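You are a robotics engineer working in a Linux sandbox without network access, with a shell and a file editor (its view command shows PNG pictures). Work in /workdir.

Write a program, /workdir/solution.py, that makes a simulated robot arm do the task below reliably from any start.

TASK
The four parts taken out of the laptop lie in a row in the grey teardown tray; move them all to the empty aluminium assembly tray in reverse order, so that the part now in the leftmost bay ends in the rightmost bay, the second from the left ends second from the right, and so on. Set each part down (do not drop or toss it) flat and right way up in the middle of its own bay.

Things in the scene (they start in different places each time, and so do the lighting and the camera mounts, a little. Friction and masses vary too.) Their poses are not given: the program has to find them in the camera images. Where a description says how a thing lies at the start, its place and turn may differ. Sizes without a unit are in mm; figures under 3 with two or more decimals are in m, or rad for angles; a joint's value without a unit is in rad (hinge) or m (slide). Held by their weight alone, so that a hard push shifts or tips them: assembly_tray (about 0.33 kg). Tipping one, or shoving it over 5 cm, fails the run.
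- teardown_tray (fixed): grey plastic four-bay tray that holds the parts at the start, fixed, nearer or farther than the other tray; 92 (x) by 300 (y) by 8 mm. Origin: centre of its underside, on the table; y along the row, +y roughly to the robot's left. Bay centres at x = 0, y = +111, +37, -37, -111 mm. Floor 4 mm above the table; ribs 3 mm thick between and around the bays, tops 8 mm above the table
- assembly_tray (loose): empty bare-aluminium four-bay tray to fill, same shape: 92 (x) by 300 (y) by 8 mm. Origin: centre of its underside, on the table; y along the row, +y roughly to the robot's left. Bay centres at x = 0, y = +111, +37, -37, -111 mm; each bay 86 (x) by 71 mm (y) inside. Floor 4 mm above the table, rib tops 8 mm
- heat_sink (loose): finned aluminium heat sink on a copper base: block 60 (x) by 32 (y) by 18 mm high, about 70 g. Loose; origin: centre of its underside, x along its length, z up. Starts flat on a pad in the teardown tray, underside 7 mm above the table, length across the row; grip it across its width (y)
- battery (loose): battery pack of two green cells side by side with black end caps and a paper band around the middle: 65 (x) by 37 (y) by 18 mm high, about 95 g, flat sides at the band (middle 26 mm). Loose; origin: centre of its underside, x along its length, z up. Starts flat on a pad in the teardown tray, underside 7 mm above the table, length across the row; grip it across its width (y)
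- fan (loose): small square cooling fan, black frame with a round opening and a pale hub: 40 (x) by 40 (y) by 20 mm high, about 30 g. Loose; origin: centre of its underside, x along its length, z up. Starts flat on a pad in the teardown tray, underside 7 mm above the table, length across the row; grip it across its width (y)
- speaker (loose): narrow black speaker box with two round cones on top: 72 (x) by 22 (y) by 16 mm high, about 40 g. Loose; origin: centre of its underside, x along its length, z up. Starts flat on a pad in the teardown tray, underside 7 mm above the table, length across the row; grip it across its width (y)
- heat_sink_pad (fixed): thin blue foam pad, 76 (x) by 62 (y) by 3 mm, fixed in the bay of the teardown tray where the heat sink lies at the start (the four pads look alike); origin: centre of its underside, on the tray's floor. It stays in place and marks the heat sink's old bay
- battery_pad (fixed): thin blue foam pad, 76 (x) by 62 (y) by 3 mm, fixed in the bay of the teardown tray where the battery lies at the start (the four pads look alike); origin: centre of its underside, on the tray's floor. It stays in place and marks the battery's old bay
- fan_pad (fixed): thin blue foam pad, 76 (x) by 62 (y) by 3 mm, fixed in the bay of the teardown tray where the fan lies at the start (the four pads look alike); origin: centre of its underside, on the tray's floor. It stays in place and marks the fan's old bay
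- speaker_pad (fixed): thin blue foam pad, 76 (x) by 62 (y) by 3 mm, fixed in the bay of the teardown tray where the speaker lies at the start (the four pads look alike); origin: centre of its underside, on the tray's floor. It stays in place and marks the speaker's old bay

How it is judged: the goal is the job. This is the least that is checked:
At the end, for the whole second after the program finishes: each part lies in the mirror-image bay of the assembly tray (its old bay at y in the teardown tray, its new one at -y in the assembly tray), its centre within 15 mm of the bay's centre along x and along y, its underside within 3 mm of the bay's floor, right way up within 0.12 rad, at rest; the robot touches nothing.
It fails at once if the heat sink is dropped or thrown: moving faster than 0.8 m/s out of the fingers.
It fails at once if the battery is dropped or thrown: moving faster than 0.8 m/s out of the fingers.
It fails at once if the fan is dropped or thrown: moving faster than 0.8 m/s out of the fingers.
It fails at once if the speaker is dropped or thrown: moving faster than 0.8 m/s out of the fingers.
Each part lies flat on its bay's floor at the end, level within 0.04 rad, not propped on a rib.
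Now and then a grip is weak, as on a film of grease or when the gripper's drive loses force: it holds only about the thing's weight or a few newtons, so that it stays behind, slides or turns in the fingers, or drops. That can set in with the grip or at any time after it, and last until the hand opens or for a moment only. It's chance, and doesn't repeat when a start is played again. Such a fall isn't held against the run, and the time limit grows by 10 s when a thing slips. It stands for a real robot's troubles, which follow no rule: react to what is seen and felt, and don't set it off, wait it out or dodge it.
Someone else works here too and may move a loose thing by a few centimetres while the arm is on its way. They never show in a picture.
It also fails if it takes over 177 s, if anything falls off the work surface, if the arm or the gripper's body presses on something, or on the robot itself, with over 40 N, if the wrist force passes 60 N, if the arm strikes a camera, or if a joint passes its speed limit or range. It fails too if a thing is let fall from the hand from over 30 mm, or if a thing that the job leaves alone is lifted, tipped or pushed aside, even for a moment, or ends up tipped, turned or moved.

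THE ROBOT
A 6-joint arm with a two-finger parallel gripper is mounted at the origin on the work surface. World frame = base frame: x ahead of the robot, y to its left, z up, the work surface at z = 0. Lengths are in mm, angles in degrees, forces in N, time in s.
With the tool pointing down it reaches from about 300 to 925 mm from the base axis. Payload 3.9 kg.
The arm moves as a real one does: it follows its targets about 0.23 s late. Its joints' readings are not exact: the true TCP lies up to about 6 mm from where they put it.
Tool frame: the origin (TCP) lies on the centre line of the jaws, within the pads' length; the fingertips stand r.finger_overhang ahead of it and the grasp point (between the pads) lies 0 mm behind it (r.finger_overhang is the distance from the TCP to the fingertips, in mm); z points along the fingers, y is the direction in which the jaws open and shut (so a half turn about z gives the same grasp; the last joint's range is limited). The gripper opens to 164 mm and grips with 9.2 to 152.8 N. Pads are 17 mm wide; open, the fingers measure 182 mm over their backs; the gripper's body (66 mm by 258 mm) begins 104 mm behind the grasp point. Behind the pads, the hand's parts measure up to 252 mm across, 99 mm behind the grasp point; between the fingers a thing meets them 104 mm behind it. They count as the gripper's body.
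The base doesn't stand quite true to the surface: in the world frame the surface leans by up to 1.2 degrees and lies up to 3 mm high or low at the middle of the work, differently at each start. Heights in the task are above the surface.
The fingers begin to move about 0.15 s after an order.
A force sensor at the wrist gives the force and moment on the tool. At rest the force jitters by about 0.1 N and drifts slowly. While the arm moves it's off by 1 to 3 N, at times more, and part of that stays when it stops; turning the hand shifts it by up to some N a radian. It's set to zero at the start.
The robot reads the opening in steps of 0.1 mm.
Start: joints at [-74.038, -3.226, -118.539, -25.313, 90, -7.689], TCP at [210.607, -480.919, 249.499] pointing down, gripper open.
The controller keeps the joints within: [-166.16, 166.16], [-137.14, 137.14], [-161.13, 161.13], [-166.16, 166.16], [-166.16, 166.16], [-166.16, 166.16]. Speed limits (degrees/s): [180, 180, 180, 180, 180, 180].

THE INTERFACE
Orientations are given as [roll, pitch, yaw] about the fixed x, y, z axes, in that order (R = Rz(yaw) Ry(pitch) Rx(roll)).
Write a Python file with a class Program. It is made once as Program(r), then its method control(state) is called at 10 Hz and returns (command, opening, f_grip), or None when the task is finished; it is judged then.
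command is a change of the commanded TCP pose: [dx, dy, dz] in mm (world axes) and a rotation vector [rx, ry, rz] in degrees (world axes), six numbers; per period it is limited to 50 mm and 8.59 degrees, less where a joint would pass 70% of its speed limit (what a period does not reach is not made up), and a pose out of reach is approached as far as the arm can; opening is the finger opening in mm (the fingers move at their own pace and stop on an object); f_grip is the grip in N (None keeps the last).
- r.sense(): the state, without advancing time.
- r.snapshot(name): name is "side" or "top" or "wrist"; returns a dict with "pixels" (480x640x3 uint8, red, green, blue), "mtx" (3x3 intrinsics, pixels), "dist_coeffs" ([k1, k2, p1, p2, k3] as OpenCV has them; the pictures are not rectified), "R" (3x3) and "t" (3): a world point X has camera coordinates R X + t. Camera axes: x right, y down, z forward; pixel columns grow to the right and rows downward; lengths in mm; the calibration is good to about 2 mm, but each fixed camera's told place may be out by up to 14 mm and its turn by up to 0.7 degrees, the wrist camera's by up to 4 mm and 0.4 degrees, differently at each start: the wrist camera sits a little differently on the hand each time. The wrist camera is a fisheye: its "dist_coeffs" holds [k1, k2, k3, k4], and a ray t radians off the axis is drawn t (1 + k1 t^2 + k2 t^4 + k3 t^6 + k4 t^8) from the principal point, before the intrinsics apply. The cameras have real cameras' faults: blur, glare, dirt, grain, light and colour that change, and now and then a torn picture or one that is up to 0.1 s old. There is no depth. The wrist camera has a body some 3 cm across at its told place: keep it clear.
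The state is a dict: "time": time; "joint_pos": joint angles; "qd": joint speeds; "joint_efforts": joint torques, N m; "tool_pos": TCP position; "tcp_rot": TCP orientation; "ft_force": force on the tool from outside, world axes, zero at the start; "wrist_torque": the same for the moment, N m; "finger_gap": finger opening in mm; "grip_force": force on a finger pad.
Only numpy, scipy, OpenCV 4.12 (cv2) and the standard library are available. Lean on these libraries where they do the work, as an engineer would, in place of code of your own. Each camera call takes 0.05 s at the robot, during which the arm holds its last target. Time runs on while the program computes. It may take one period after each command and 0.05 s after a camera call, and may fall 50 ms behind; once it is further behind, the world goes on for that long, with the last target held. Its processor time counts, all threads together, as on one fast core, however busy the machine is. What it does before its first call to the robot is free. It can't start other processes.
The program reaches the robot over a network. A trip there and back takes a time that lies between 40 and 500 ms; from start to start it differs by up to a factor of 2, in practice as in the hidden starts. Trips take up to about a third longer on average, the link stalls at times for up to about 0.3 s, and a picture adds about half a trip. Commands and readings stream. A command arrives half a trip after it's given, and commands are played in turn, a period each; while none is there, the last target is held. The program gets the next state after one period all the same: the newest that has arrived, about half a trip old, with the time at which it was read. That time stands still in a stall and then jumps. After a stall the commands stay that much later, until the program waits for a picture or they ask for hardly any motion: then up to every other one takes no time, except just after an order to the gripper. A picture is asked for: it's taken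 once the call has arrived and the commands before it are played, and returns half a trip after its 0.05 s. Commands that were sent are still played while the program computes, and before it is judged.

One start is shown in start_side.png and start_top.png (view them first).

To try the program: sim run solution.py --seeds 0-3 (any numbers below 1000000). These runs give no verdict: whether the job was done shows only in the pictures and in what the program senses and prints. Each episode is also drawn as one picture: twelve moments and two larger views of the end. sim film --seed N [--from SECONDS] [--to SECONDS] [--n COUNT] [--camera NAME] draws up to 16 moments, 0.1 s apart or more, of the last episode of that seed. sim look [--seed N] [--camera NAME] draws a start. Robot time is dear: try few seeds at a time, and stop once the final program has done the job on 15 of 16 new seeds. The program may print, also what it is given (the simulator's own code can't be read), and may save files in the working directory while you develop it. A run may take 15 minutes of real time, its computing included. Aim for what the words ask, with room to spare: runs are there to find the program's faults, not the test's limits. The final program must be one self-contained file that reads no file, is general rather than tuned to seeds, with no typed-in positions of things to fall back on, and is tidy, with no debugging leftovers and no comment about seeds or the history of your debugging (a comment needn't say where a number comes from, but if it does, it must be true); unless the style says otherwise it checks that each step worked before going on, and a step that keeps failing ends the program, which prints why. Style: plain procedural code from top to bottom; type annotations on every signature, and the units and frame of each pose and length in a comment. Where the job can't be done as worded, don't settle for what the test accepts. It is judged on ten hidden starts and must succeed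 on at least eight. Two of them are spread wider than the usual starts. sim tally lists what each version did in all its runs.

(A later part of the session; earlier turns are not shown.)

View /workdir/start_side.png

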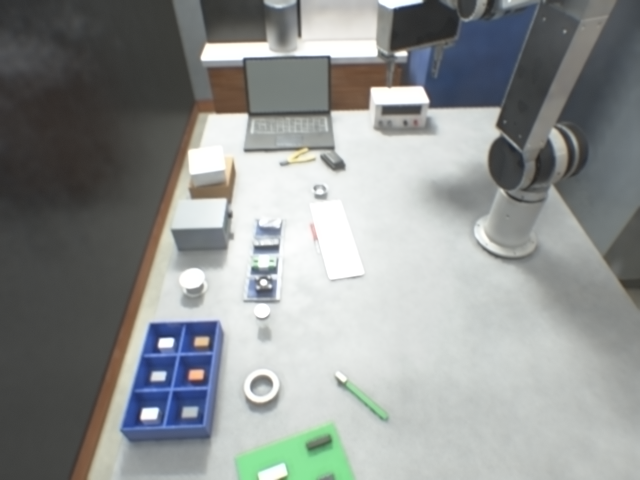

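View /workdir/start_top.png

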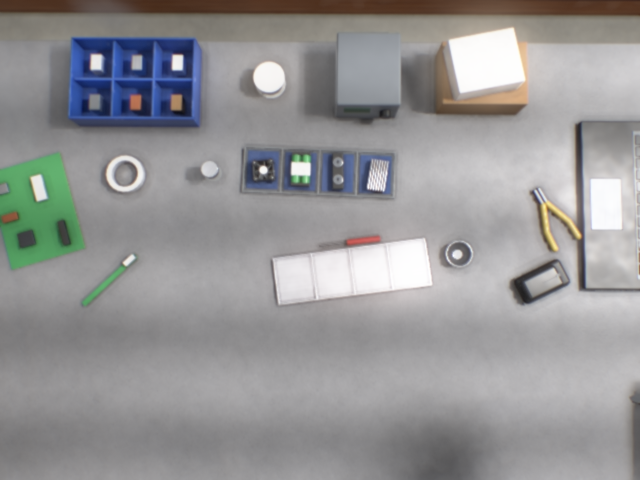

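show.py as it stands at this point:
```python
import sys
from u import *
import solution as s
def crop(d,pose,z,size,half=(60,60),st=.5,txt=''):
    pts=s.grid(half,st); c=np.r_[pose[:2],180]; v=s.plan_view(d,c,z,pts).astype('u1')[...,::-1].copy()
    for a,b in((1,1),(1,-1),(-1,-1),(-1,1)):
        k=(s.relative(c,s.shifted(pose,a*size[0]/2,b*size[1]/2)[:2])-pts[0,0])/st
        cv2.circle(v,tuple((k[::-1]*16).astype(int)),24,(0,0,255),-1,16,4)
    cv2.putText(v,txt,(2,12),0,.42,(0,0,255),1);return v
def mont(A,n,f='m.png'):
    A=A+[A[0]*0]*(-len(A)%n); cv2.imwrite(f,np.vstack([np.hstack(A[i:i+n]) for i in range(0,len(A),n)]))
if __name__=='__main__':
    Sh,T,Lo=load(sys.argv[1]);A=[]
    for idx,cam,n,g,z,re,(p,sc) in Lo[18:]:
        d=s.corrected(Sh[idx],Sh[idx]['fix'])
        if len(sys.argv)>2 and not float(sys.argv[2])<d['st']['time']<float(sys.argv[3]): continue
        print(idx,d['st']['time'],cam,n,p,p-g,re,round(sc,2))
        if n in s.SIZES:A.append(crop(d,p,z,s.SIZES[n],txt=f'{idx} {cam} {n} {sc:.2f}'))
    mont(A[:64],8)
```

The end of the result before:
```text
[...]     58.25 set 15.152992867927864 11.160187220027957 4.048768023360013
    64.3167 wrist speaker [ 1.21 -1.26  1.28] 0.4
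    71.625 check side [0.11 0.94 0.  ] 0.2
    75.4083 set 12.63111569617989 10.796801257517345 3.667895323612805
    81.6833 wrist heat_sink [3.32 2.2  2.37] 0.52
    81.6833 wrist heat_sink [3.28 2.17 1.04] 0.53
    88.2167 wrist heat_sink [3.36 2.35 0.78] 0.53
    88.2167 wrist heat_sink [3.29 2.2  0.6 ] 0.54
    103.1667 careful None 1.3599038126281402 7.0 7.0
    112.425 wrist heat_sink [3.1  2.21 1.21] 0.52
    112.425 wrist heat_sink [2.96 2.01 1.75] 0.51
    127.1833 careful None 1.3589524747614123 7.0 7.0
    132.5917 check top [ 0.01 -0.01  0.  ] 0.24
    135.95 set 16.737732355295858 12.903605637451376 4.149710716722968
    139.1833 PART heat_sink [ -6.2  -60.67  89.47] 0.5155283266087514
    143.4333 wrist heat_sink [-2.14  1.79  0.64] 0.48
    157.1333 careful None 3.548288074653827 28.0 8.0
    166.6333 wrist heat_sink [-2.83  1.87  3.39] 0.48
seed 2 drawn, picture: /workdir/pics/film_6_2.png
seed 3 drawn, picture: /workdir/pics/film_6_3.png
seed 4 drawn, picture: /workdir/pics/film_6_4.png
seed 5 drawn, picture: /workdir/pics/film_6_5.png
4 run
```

```bash
cd /workdir; cat > t3.py <<'E'
from show import *
A=[]
for i in ('04184','29065','42450','01368'):
  Sh,T,Lo=load(i)
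  tops=[d for d in Sh if d['name']=='top' and not d['held']]
  for n,d in (('teardown_tray',tops[1]),('assembly_tray',tops[-1])):
    p=[l[6][0] for l in Lo if l[2]==n and l[1]=='top'][-1]
    A.append(crop(s.corrected(d,d['fix']),p,10,s.TRAY_SIZE,(70,170),.45,i))
mont(A,2)
A=[]
for i in ('04184','42450'):
  Sh,T,Lo=load(i)
  A+=[cv2.resize(d['pixels'][120:360,200:440,::-1],None,fx=2.5,fy=2.5) for d in Sh if d['name']=='side']
  print([(l[6][0]-l[3],l[6][1]) for l in Lo if l[1]=='side'])
mont(A,3,'m2.png')
for i,rs in (('04184',[(60.5,63)]),('01368',[(57.3,59),(103,106),(135,137)])):
  Sh,T,Lo=load(i)
  for st,t,o,h in T:
    if any(a<st['time']<b for a,b in rs): print(st['time'],round(t[2],2),round(st['tool_pos'][2]-11,2),st['ft_force'],o,round(st['finger_gap'],1),round(st['grip_force'],1))
E
python3 show.py 01368 75 170 >/dev/null; cp m.png m1.png; python3 t3.py
```

View /workdir/m.png

View /workdir/m1.png

View /workdir/m2.png

```text
[(array([14.09, 10.11,  0.43]), 0.19839717868280346)]
[(array([-2.05,  3.35,  0.44]), 0.30119593946625045)]
60.525 16.75 18.66 [-0.18  0.42 -1.08] 31.5 36.5 15.0
60.6333 16.5 17.73 [ 0.29  0.18 -0.73] 31.5 36.5 15.0
60.725 16.25 17.44 [ 0.05  0.3  -0.91] 31.5 36.5 15.0
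60.8083 16.0 17.23 [ 0.08  0.19 -0.86] 31.5 36.5 15.0
60.925 15.75 17.12 [ 0.03  0.21 -0.8 ] 31.5 36.5 15.0
61.0167 15.5 17.1 [-0.08  0.21 -0.88] 31.5 36.5 15.0
61.1167 15.25 17.03 [-0.1   0.1  -0.86] 31.5 36.5 15.0
61.225 15.0 16.9 [-0.06  0.28 -0.79] 31.5 36.5 15.0
61.3167 14.75 16.69 [ 0.15  0.29 -0.98] 31.5 36.5 15.0
61.4167 14.5 16.52 [-0.04  0.17 -0.56] 31.5 36.5 15.0
61.5167 14.25 16.39 [-0.35 -0.24  0.96] 31.5 36.5 15.0
61.625 17.83 16.33 [-0.88 -0.28  3.  ] 31.5 36.5 15.0
61.6833 16.63 16.32 [-1.23 -0.31  4.39] 31.5 36.5 15.0
61.8 16.63 16.3 [-1.83 -0.37  6.87] 31.5 36.5 15.0
61.9333 16.63 16.27 [-2.14 -0.7   9.03] 31.5 36.5 15.1
62.025 16.63 16.23 [-2.22 -0.87 10.45] 46.0 36.5 15.1
62.1083 16.63 16.26 [-2.25 -0.81 10.69] 46.0 36.5 15.1
62.225 16.63 16.29 [1.26 0.41 4.48] 46.0 36.5 15.0
62.3 16.63 16.35 [0.91 0.49 3.78] 46.0 36.5 15.0
62.4333 16.63 16.32 [0.99 0.49 2.93] 46.0 36.5 15.0
62.5333 16.63 16.36 [0.74 0.33 1.91] 46.0 36.5 15.0
62.6 16.63 16.26 [-0.03  0.34 -0.15] 46.0 38.9 0.0
62.725 19.97 16.31 [ 0.06  0.09 -0.12] 46.0 45.5 0.0
62.8333 29.09 16.49 [ 0.17 -0.04 -0.18] 46.0 46.0 0.0
62.9 41.56 16.56 [ 0.04  0.15 -0.18] 46.0 46.0 0.0
57.325 14.71 15.81 [-0.42 -0.32 -1.03] 31.5 36.5 15.0
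57.45 14.46 15.73 [-0.36 -0.35 -0.92] 31.5 36.5 15.0
57.55 14.21 15.71 [-0.39 -0.36 -0.82] 31.5 36.5 15.0
57.65 13.96 15.67 [-0.31 -0.34 -0.83] 31.5 36.5 15.0
57.75 13.71 15.62 [-0.38 -0.23 -0.74] 31.5 36.5 15.0
57.85 13.46 15.44 [-0.18 -0.29 -0.83] 31.5 36.5 15.0
57.9417 13.21 15.23 [-0.31 -0.47 -0.8 ] 31.5 36.5 15.0
58.0083 16.65 15.15 [-1.   -0.68  1.32] 31.5 36.5 15.0
58.15 15.45 15.08 [-2.08 -0.94  6.  ] 31.5 36.5 15.0
58.25 15.45 15.06 [-3.05 -1.28  9.01] 31.5 36.5 15.1
58.35 15.45 15.03 [-3.81 -1.39 11.66] 31.5 36.5 15.1
58.425 15.45 15.05 [-4.31 -1.6  13.44] 46.0 36.5 15.1
58.5417 15.45 15.12 [ 0.59 -0.05  1.55] 46.0 36.5 15.0
58.6417 15.45 15.12 [-0.25 -0.67 -0.31] 46.0 36.5 15.0
58.7167 15.45 15.17 [-0.3  -0.64 -0.94] 46.0 36.5 15.0
58.8333 15.45 15.39 [-0.52 -0.68 -0.76] 46.0 36.5 15.0
58.9417 15.45 15.58 [-0.3  -0.55  0.24] 46.0 38.3 0.0
103.075 13.36 13.86 [-0.57 -0.62 -0.21] 46 46.0 0.0
103.1667 13.36 13.81 [-0.58 -0.57 -0.17] 46 46.0 0.0
103.2667 13.36 13.8 [-0.69 -0.63 -0.1 ] 26.5 46.0 0.0
103.3333 13.36 13.82 [-0.52 -0.55 -0.1 ] 26.5 46.0 0.0
103.475 13.36 13.82 [-0.51 -0.56 -0.17] 26.5 46.0 0.0
103.5667 13.36 13.82 [-0.54 -0.65 -0.18] 26.5 46.0 0.0
103.6667 13.36 13.83 [-0.58 -0.63 -0.08] 26.5 46.0 0.0
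103.7333 13.36 13.82 [-0.53 -0.63 -0.16] 26.5 46.0 0.0
103.8667 13.36 13.82 [-0.55 -0.62 -0.13] 26.5 35.6 0.0
103.975 13.36 13.78 [-0.48 -0.61 -0.45] 26.5 32.0 14.8
104.075 13.36 13.8 [-0.59 -0.65 -0.39] 26.5 32.0 14.8
104.175 13.36 13.88 [-0.53 -0.39 -0.09] 26.5 31.9 3.0
104.25 13.36 13.8 [-0.48 -0.54 -0.04] 26.5 31.9 2.9
104.375 13.36 13.79 [-0.58 -0.45 -0.14] 26.5 31.9 2.9
104.475 13.36 13.82 [-0.59 -0.42 -0.02] 26.5 31.9 2.9
104.575 13.36 13.82 [-0.58 -0.45 -0.05] 26.5 31.9 2.9
104.675 13.36 13.84 [-0.55 -0.44 -0.02] 26.5 31.9 2.9
104.7667 13.36 13.81 [-0.58 -0.44 -0.12] 26.5 31.9 2.9
104.875 13.36 13.85 [-0.54 -0.38 -0.06] 26.5 31.9 2.9
104.975 13.36 13.8 [-0.64 -0.48 -0.04] 26.5 31.9 2.9
105.075 13.36 13.79 [-0.56 -0.35 -0.06] 26.5 31.9 2.9
105.15 13.36 13.85 [-0.44 -0.42 -0.06] 26.5 31.9 2.9
105.275 13.36 13.81 [-0.51 -0.42 -0.1 ] 26.5 31.9 2.9
105.35 13.36 13.82 [-0.57 -0.43 -0.06] 26.5 31.9 2.9
105.4667 13.36 13.85 [-0.49 -0.49  0.06] 26.5 31.9 2.9
105.5333 13.36 13.83 [-0.55 -0.55  0.  ] 26.5 31.9 2.9
105.675 13.36 13.8 [-0.55 -0.46 -0.07] 26.5 31.9 2.9
105.7333 13.36 13.84 [-0.57 -0.56 -0.07] 46 31.9 2.9
105.8583 13.36 13.85 [-0.51 -0.45 -0.04] 46 31.9 2.9
105.975 13.36 13.82 [-0.61 -0.43 -0.  ] 46 31.9 2.9
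135.0917 16.05 17.57 [-0.43 -0.58 -0.58] 26.5 32.0 14.8
135.1833 15.8 17.54 [-0.34 -0.47 -0.64] 26.5 32.0 14.8
135.2833 15.55 17.5 [-0.35 -0.39 -0.53] 26.5 32.0 14.8
135.3917 15.3 17.32 [-0.35 -0.36 -0.67] 26.5 32.0 14.8
135.4833 15.05 17.11 [-0.37 -0.42 -0.46] 26.5 32.0 14.8
135.5667 14.8 16.94 [-0.18 -0.35 -0.68] 26.5 32.0 14.8
135.65 14.55 16.79 [-0.62 -0.49  1.26] 26.5 32.0 14.8
135.7917 18.24 16.74 [-1.31 -1.05  5.23] 26.5 32.0 14.8
135.8917 17.04 16.76 [-1.66 -1.5   7.82] 26.5 32.0 14.8
135.95 17.04 16.68 [-1.91 -1.54  9.1 ] 26.5 32.0 14.8
136.075 17.04 16.65 [-2.54 -1.63 11.83] 26.5 32.0 14.9
136.1833 17.04 16.66 [-2.74 -1.63 14.13] 41.0 32.0 14.9
136.2833 17.04 16.73 [1.11 0.11 5.61] 41.0 32.0 14.8
136.3917 17.04 16.78 [ 0.43 -0.29  2.14] 41.0 32.0 14.8
136.4833 17.04 16.8 [ 0.15 -0.17  0.82] 41.0 32.0 14.8
136.575 17.04 16.85 [-0.24 -0.3  -0.52] 41.0 32.0 14.8
136.675 17.04 16.94 [-0.07 -0.4  -0.37] 41.0 32.3 6.5
136.7833 20.18 17.21 [-0.16 -0.35  0.3 ] 41.0 39.6 0.0
136.8917 28.75 17.31 [-0.31 -0.23  0.2 ] 41.0 40.8 0.0
136.9917 40.47 17.42 [-0.19 -0.26  0.22] 41.0 41.0 0.0
```

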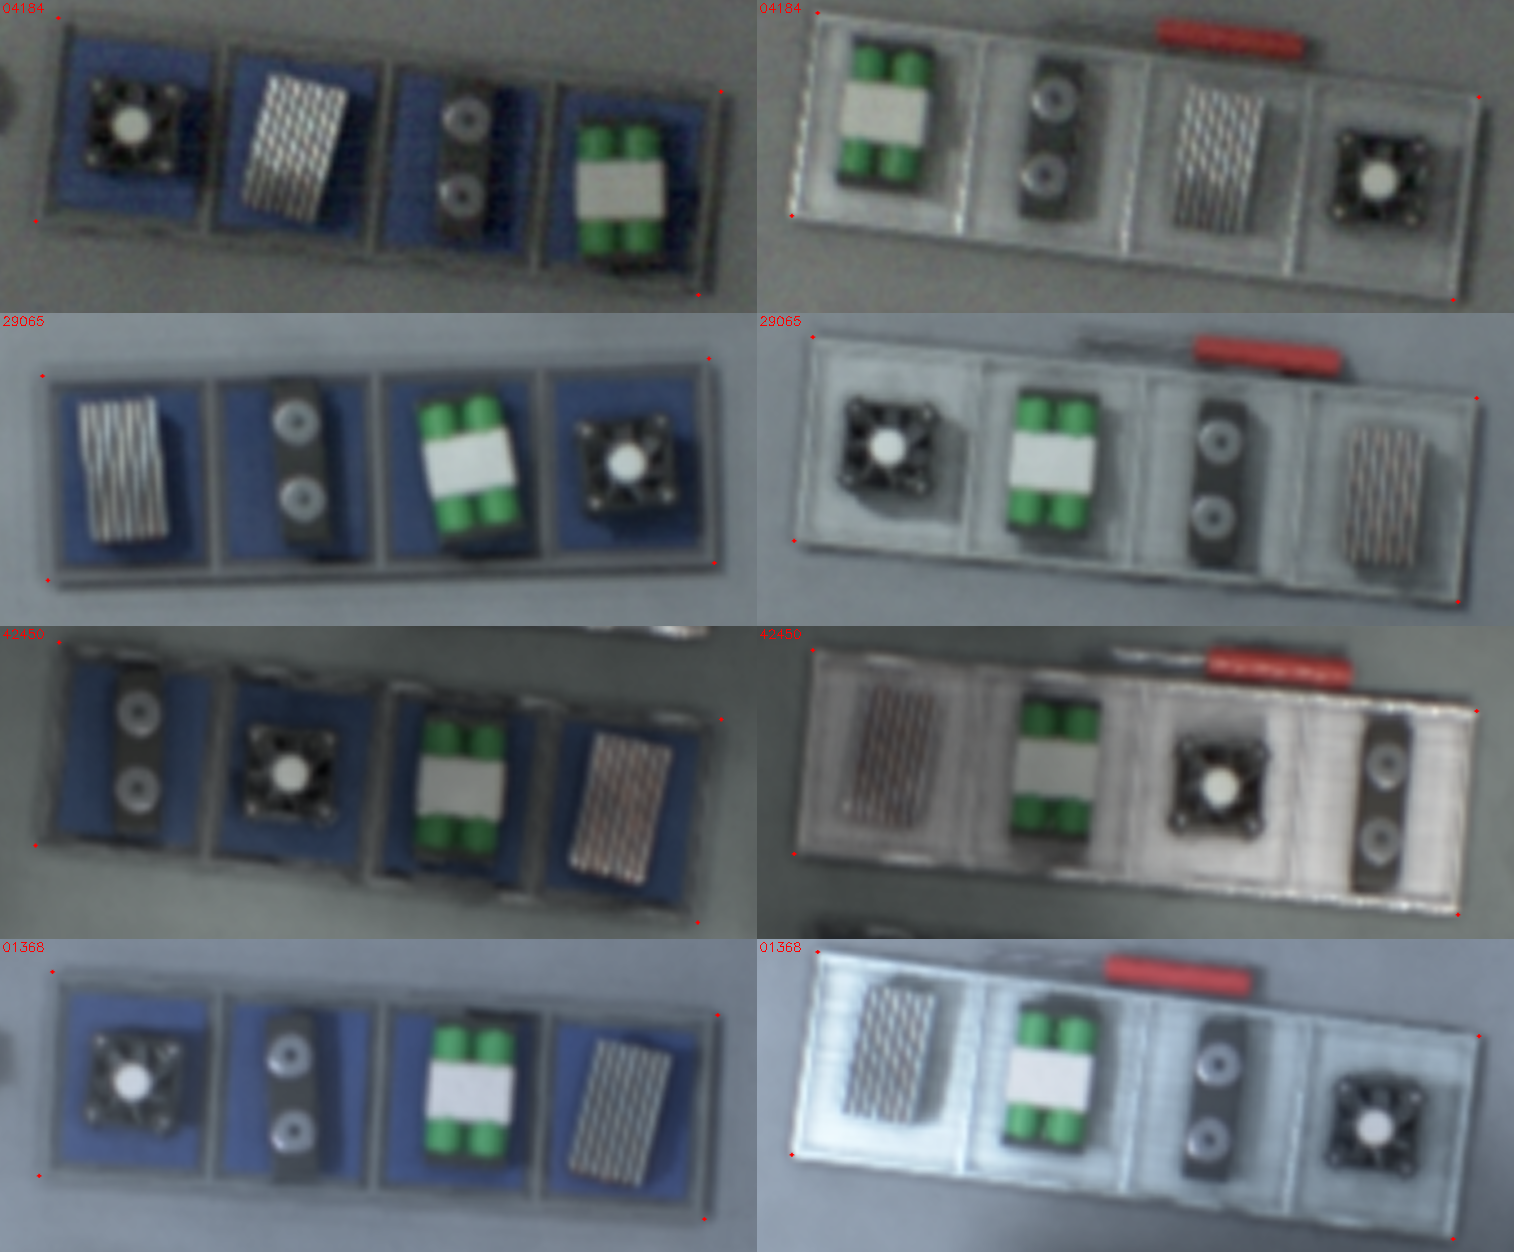

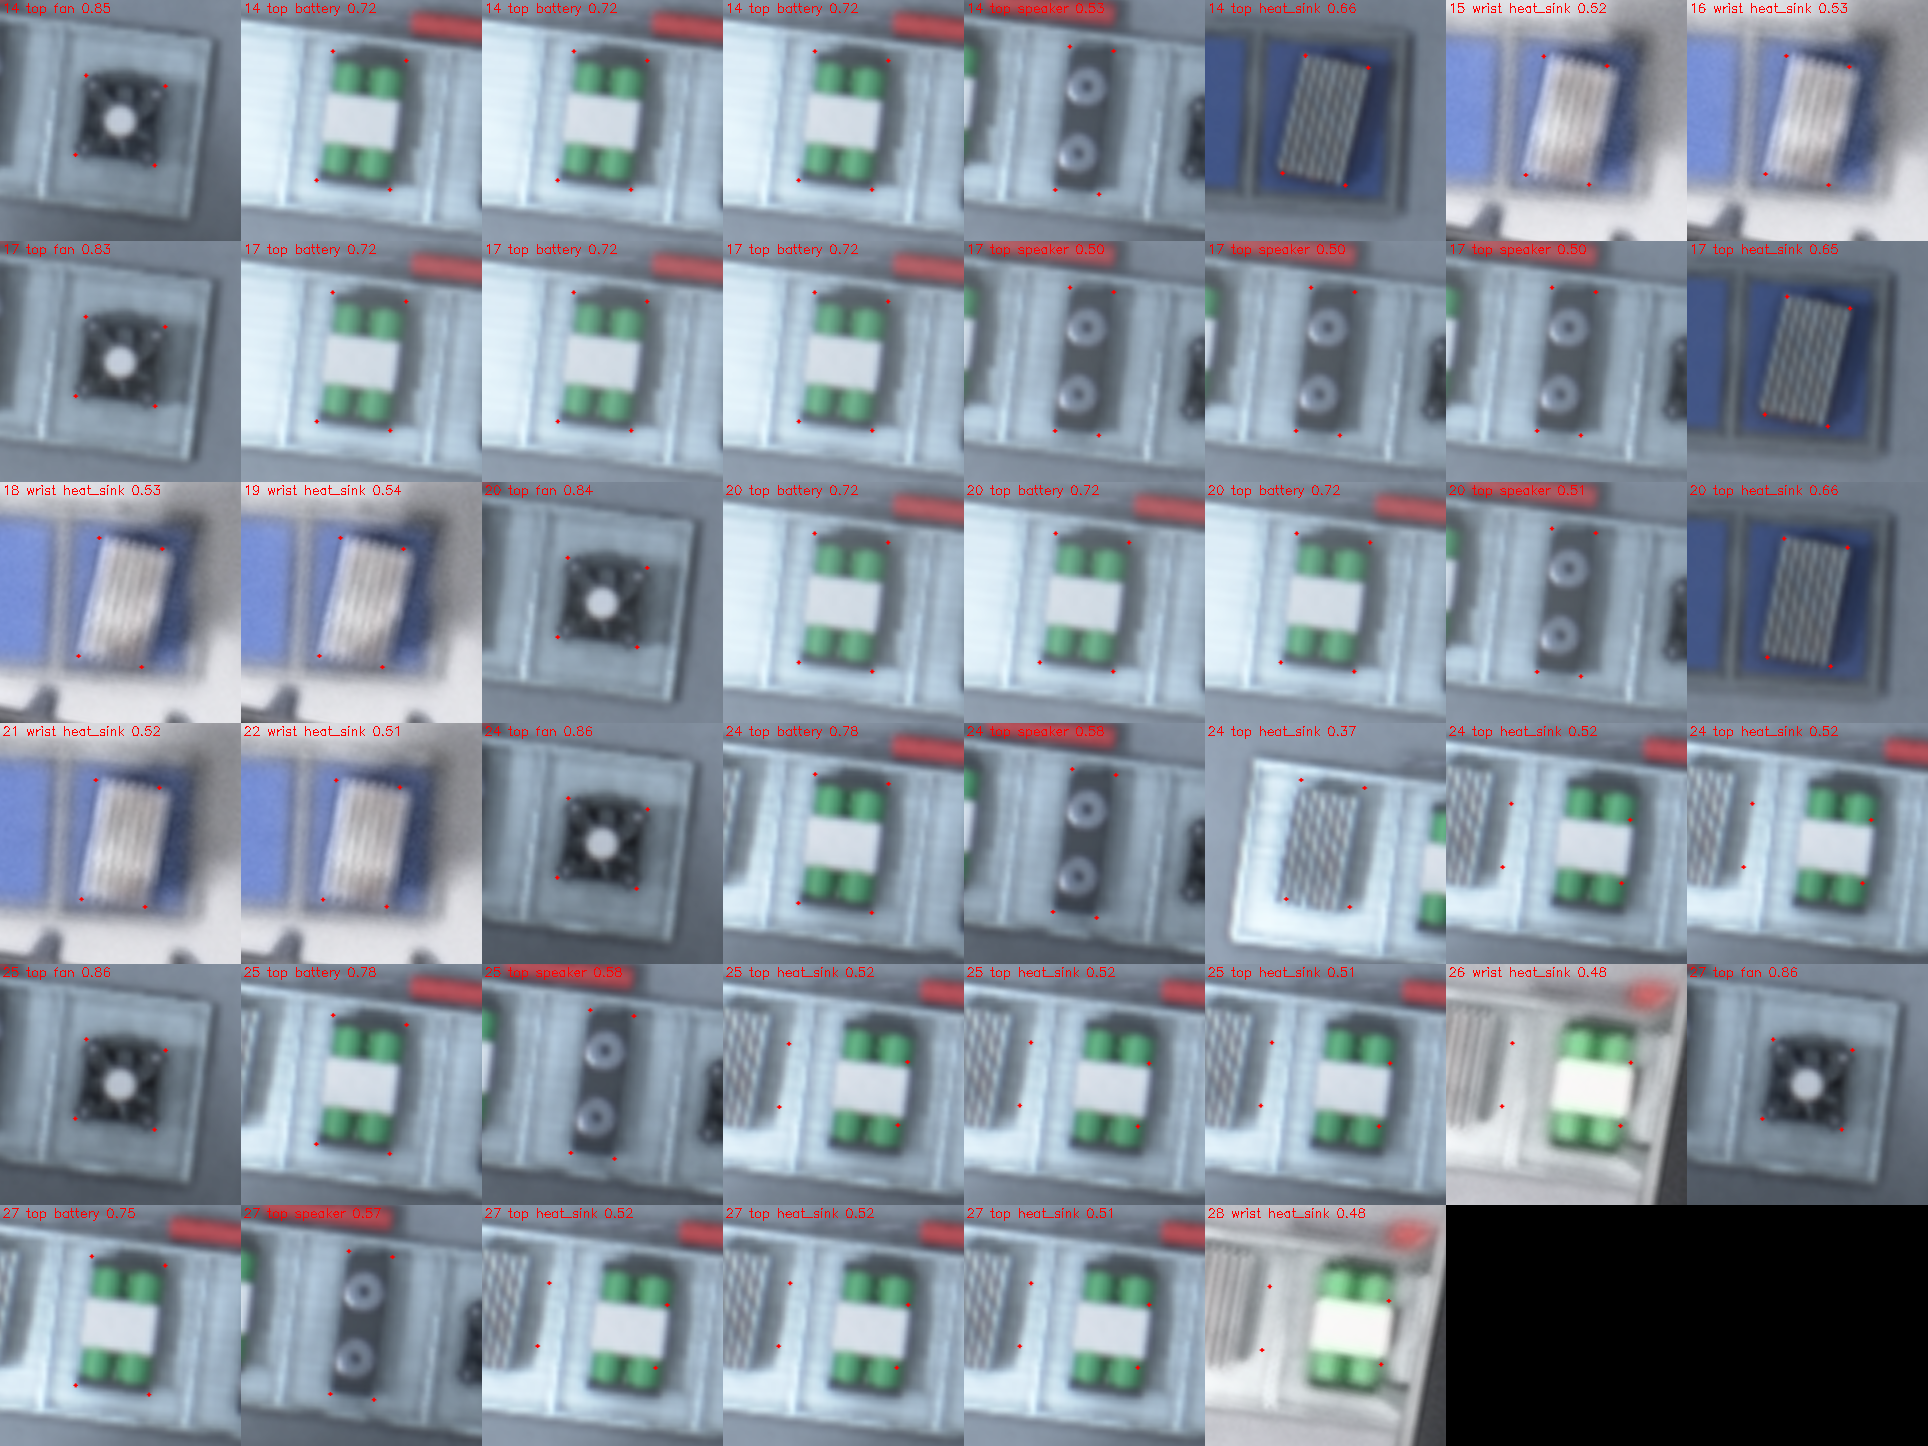

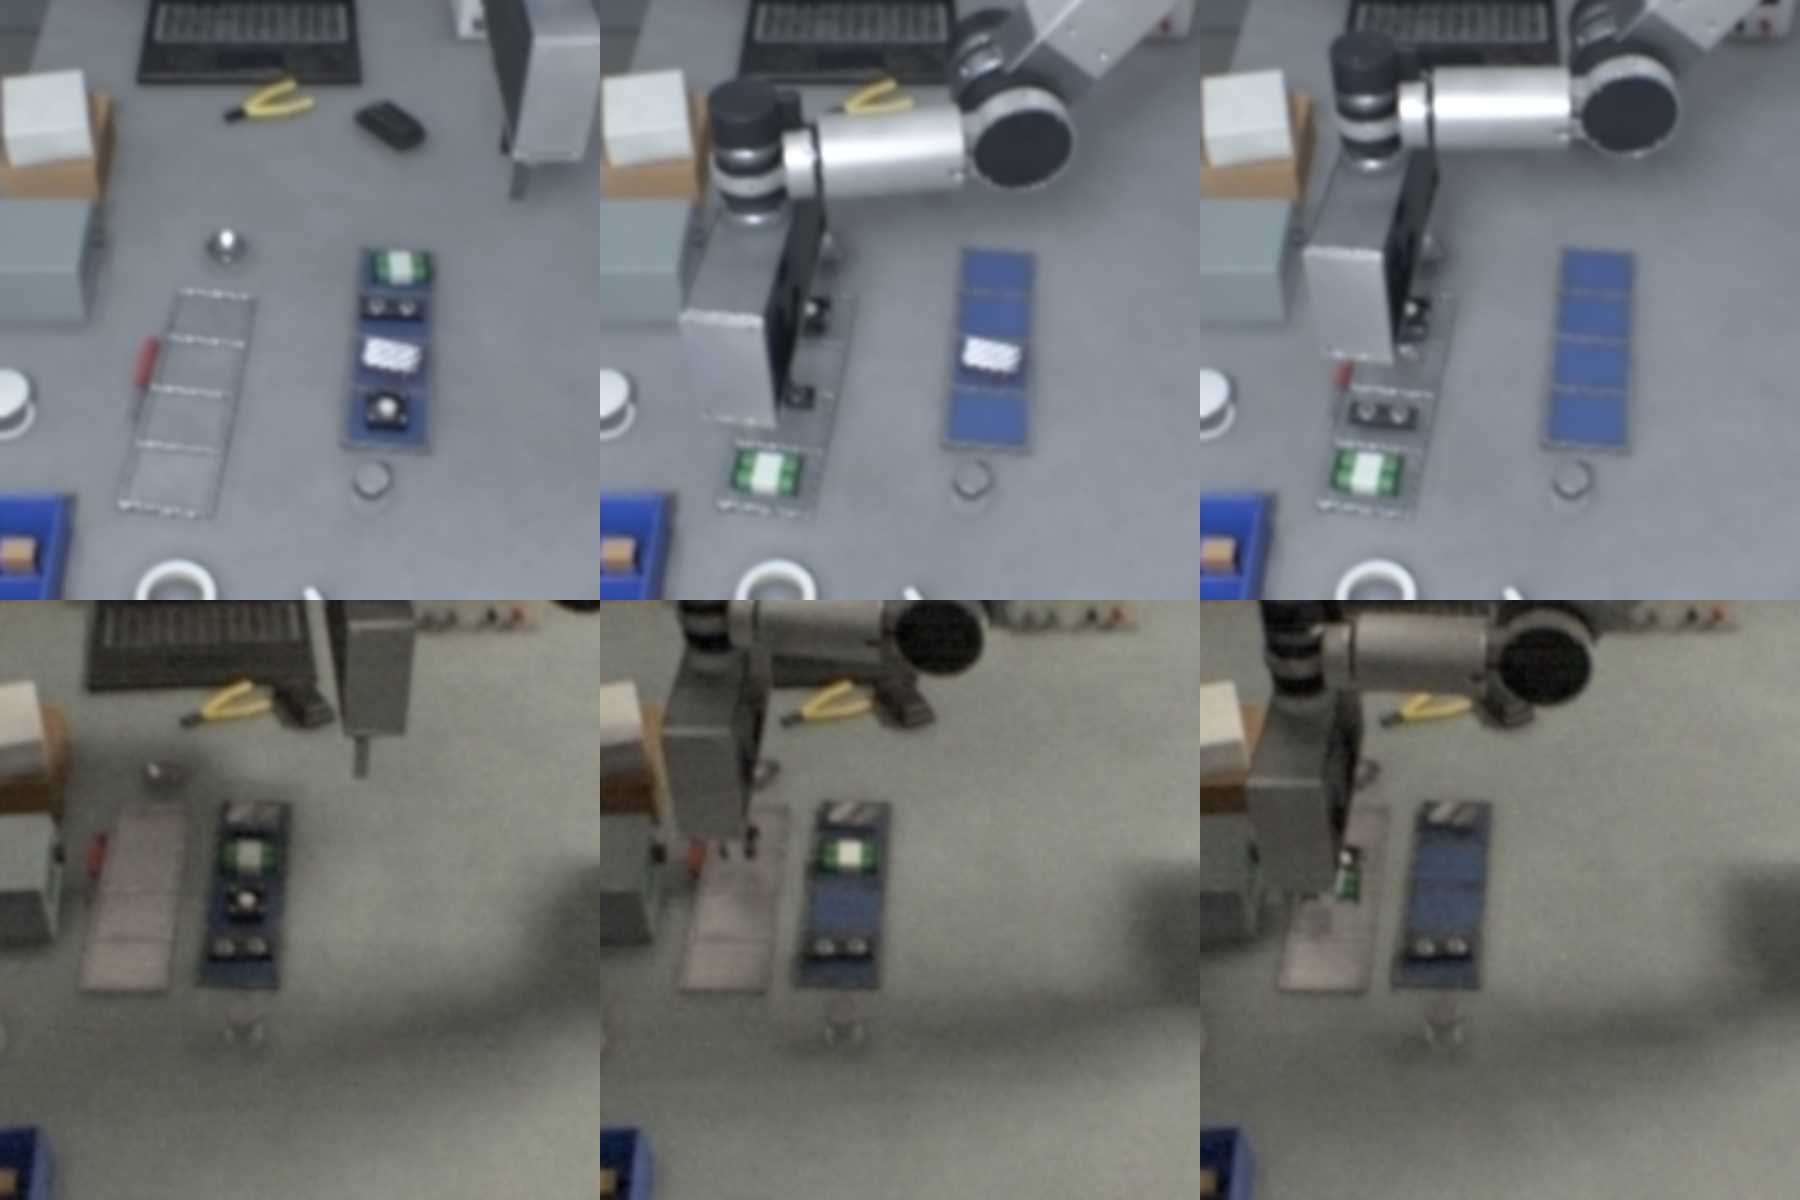

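```bash
cd /workdir; cat > t4.py <<'E'
from show import *
def rip(px):
    g=np.log(px.astype('f4').mean(-1)+20)
    k=np.array([1,-4,6,-4,1],'f4')/16; m=np.array([1,2,1],'f4')/4
    e=np.hypot(cv2.sepFilter2D(g,-1,k,m),cv2.sepFilter2D(g,-1,m,k))
    return cv2.medianBlur(np.clip(np.sqrt(e)*500,0,255).astype('u1'),7)
A=[]
def add(d,p):
    A.append(crop(d,p,10,s.TRAY_SIZE,(70,170),.8));e=dict(d);e['pixels']=np.dstack([rip(d['pixels'])]*3);A.append(crop(e,p,10,s.TRAY_SIZE,(70,170),.8))
for i in ('00605','04184','29065','42450','01368'):
  Sh,T,Lo=load(i)
  d=[d for d in Sh if d['name']=='top' and not d['held']][-1]
  add(s.corrected(d,d['fix']),[l[6][0] for l in Lo if l[2]=='assembly_tray' and l[1]=='top'][-1])
for i in (7,9,10,12,14,15,16,20,27,28,33):
  d=look(i);add(d,s.locate(d,'teardown_tray',s.WORK_CENTRE,8,(150,200,10))[0])
mont(A,4)
Sh,T,Lo=load('04184')
for st,t,o,h in T:
    if 72<st['time']<74.6: print(st['time'],round(t[2],2),round(st['tool_pos'][2]-11,2),st['ft_force'],o,round(st['finger_gap'],1),round(st['grip_force'],1))
E
python3 t4.py
```

View /workdir/m.png

```text
72.0083 11.57 22.98 [-0.02  0.72 -0.34] 36 36.0 0.0
72.1417 11.57 17.99 [0.3  0.33 0.65] 36 36.0 0.0
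72.2167 11.57 15.76 [ 0.07 -0.23  0.43] 36 36.0 0.0
72.3083 11.57 13.84 [0.41 0.48 0.71] 36 36.0 0.0
72.4333 11.57 12.56 [0.3  0.75 0.69] 36 36.0 0.0
72.5333 11.57 12.17 [0.13 0.76 0.22] 36 36.0 0.0
72.6417 11.57 12.0 [0.14 0.73 0.15] 16.5 36.0 0.0
72.7333 11.57 11.96 [0.18 0.71 0.28] 16.5 36.0 0.0
72.8333 11.57 11.88 [0.08 0.7  0.19] 16.5 36.0 0.0
72.925 11.57 11.86 [0.1  0.63 0.25] 16.5 36.0 0.0
73.0333 11.57 11.86 [0.02 0.67 0.2 ] 16.5 36.0 0.0
73.1417 11.57 11.85 [0.04 0.72 0.33] 16.5 36.0 0.0
73.2417 11.57 11.84 [0.08 0.71 0.35] 16.5 30.0 0.0
73.3417 11.57 11.83 [-0.05  0.7   0.5 ] 16.5 21.8 15.0
73.4167 11.57 11.87 [-0.06  0.76  0.5 ] 16.5 21.8 15.0
73.5083 14.34 11.85 [-0.02  1.37  1.33] 16.5 21.8 14.9
73.6417 21.59 11.83 [0.03 0.89 0.36] 16.5 22.0 2.0
73.7167 30.55 11.86 [-0.03  0.78  0.36] 16.5 22.0 1.9
73.7833 37.8 11.83 [0.06 0.95 0.39] 16.5 22.0 1.9
73.9167 40.57 11.85 [0.06 0.84 0.5 ] 16.5 22.0 1.9
74.0083 40.57 11.85 [0.1  0.82 0.49] 16.5 22.0 1.9
74.1333 40.57 12.7 [ 0.7   0.21 -0.57] 16.5 22.0 1.9
74.1833 40.57 14.02 [ 0.04  0.34 -1.27] 16.5 22.0 1.9
74.3417 40.57 23.54 [-0.03  0.76 -0.22] 16.5 19.9 0.0
74.425 40.57 29.47 [0.45 0.02 0.25] 16.5 17.0 0.0
74.4833 40.57 33.0 [-1.08 -0.18  0.35] 16.5 16.7 0.0
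```

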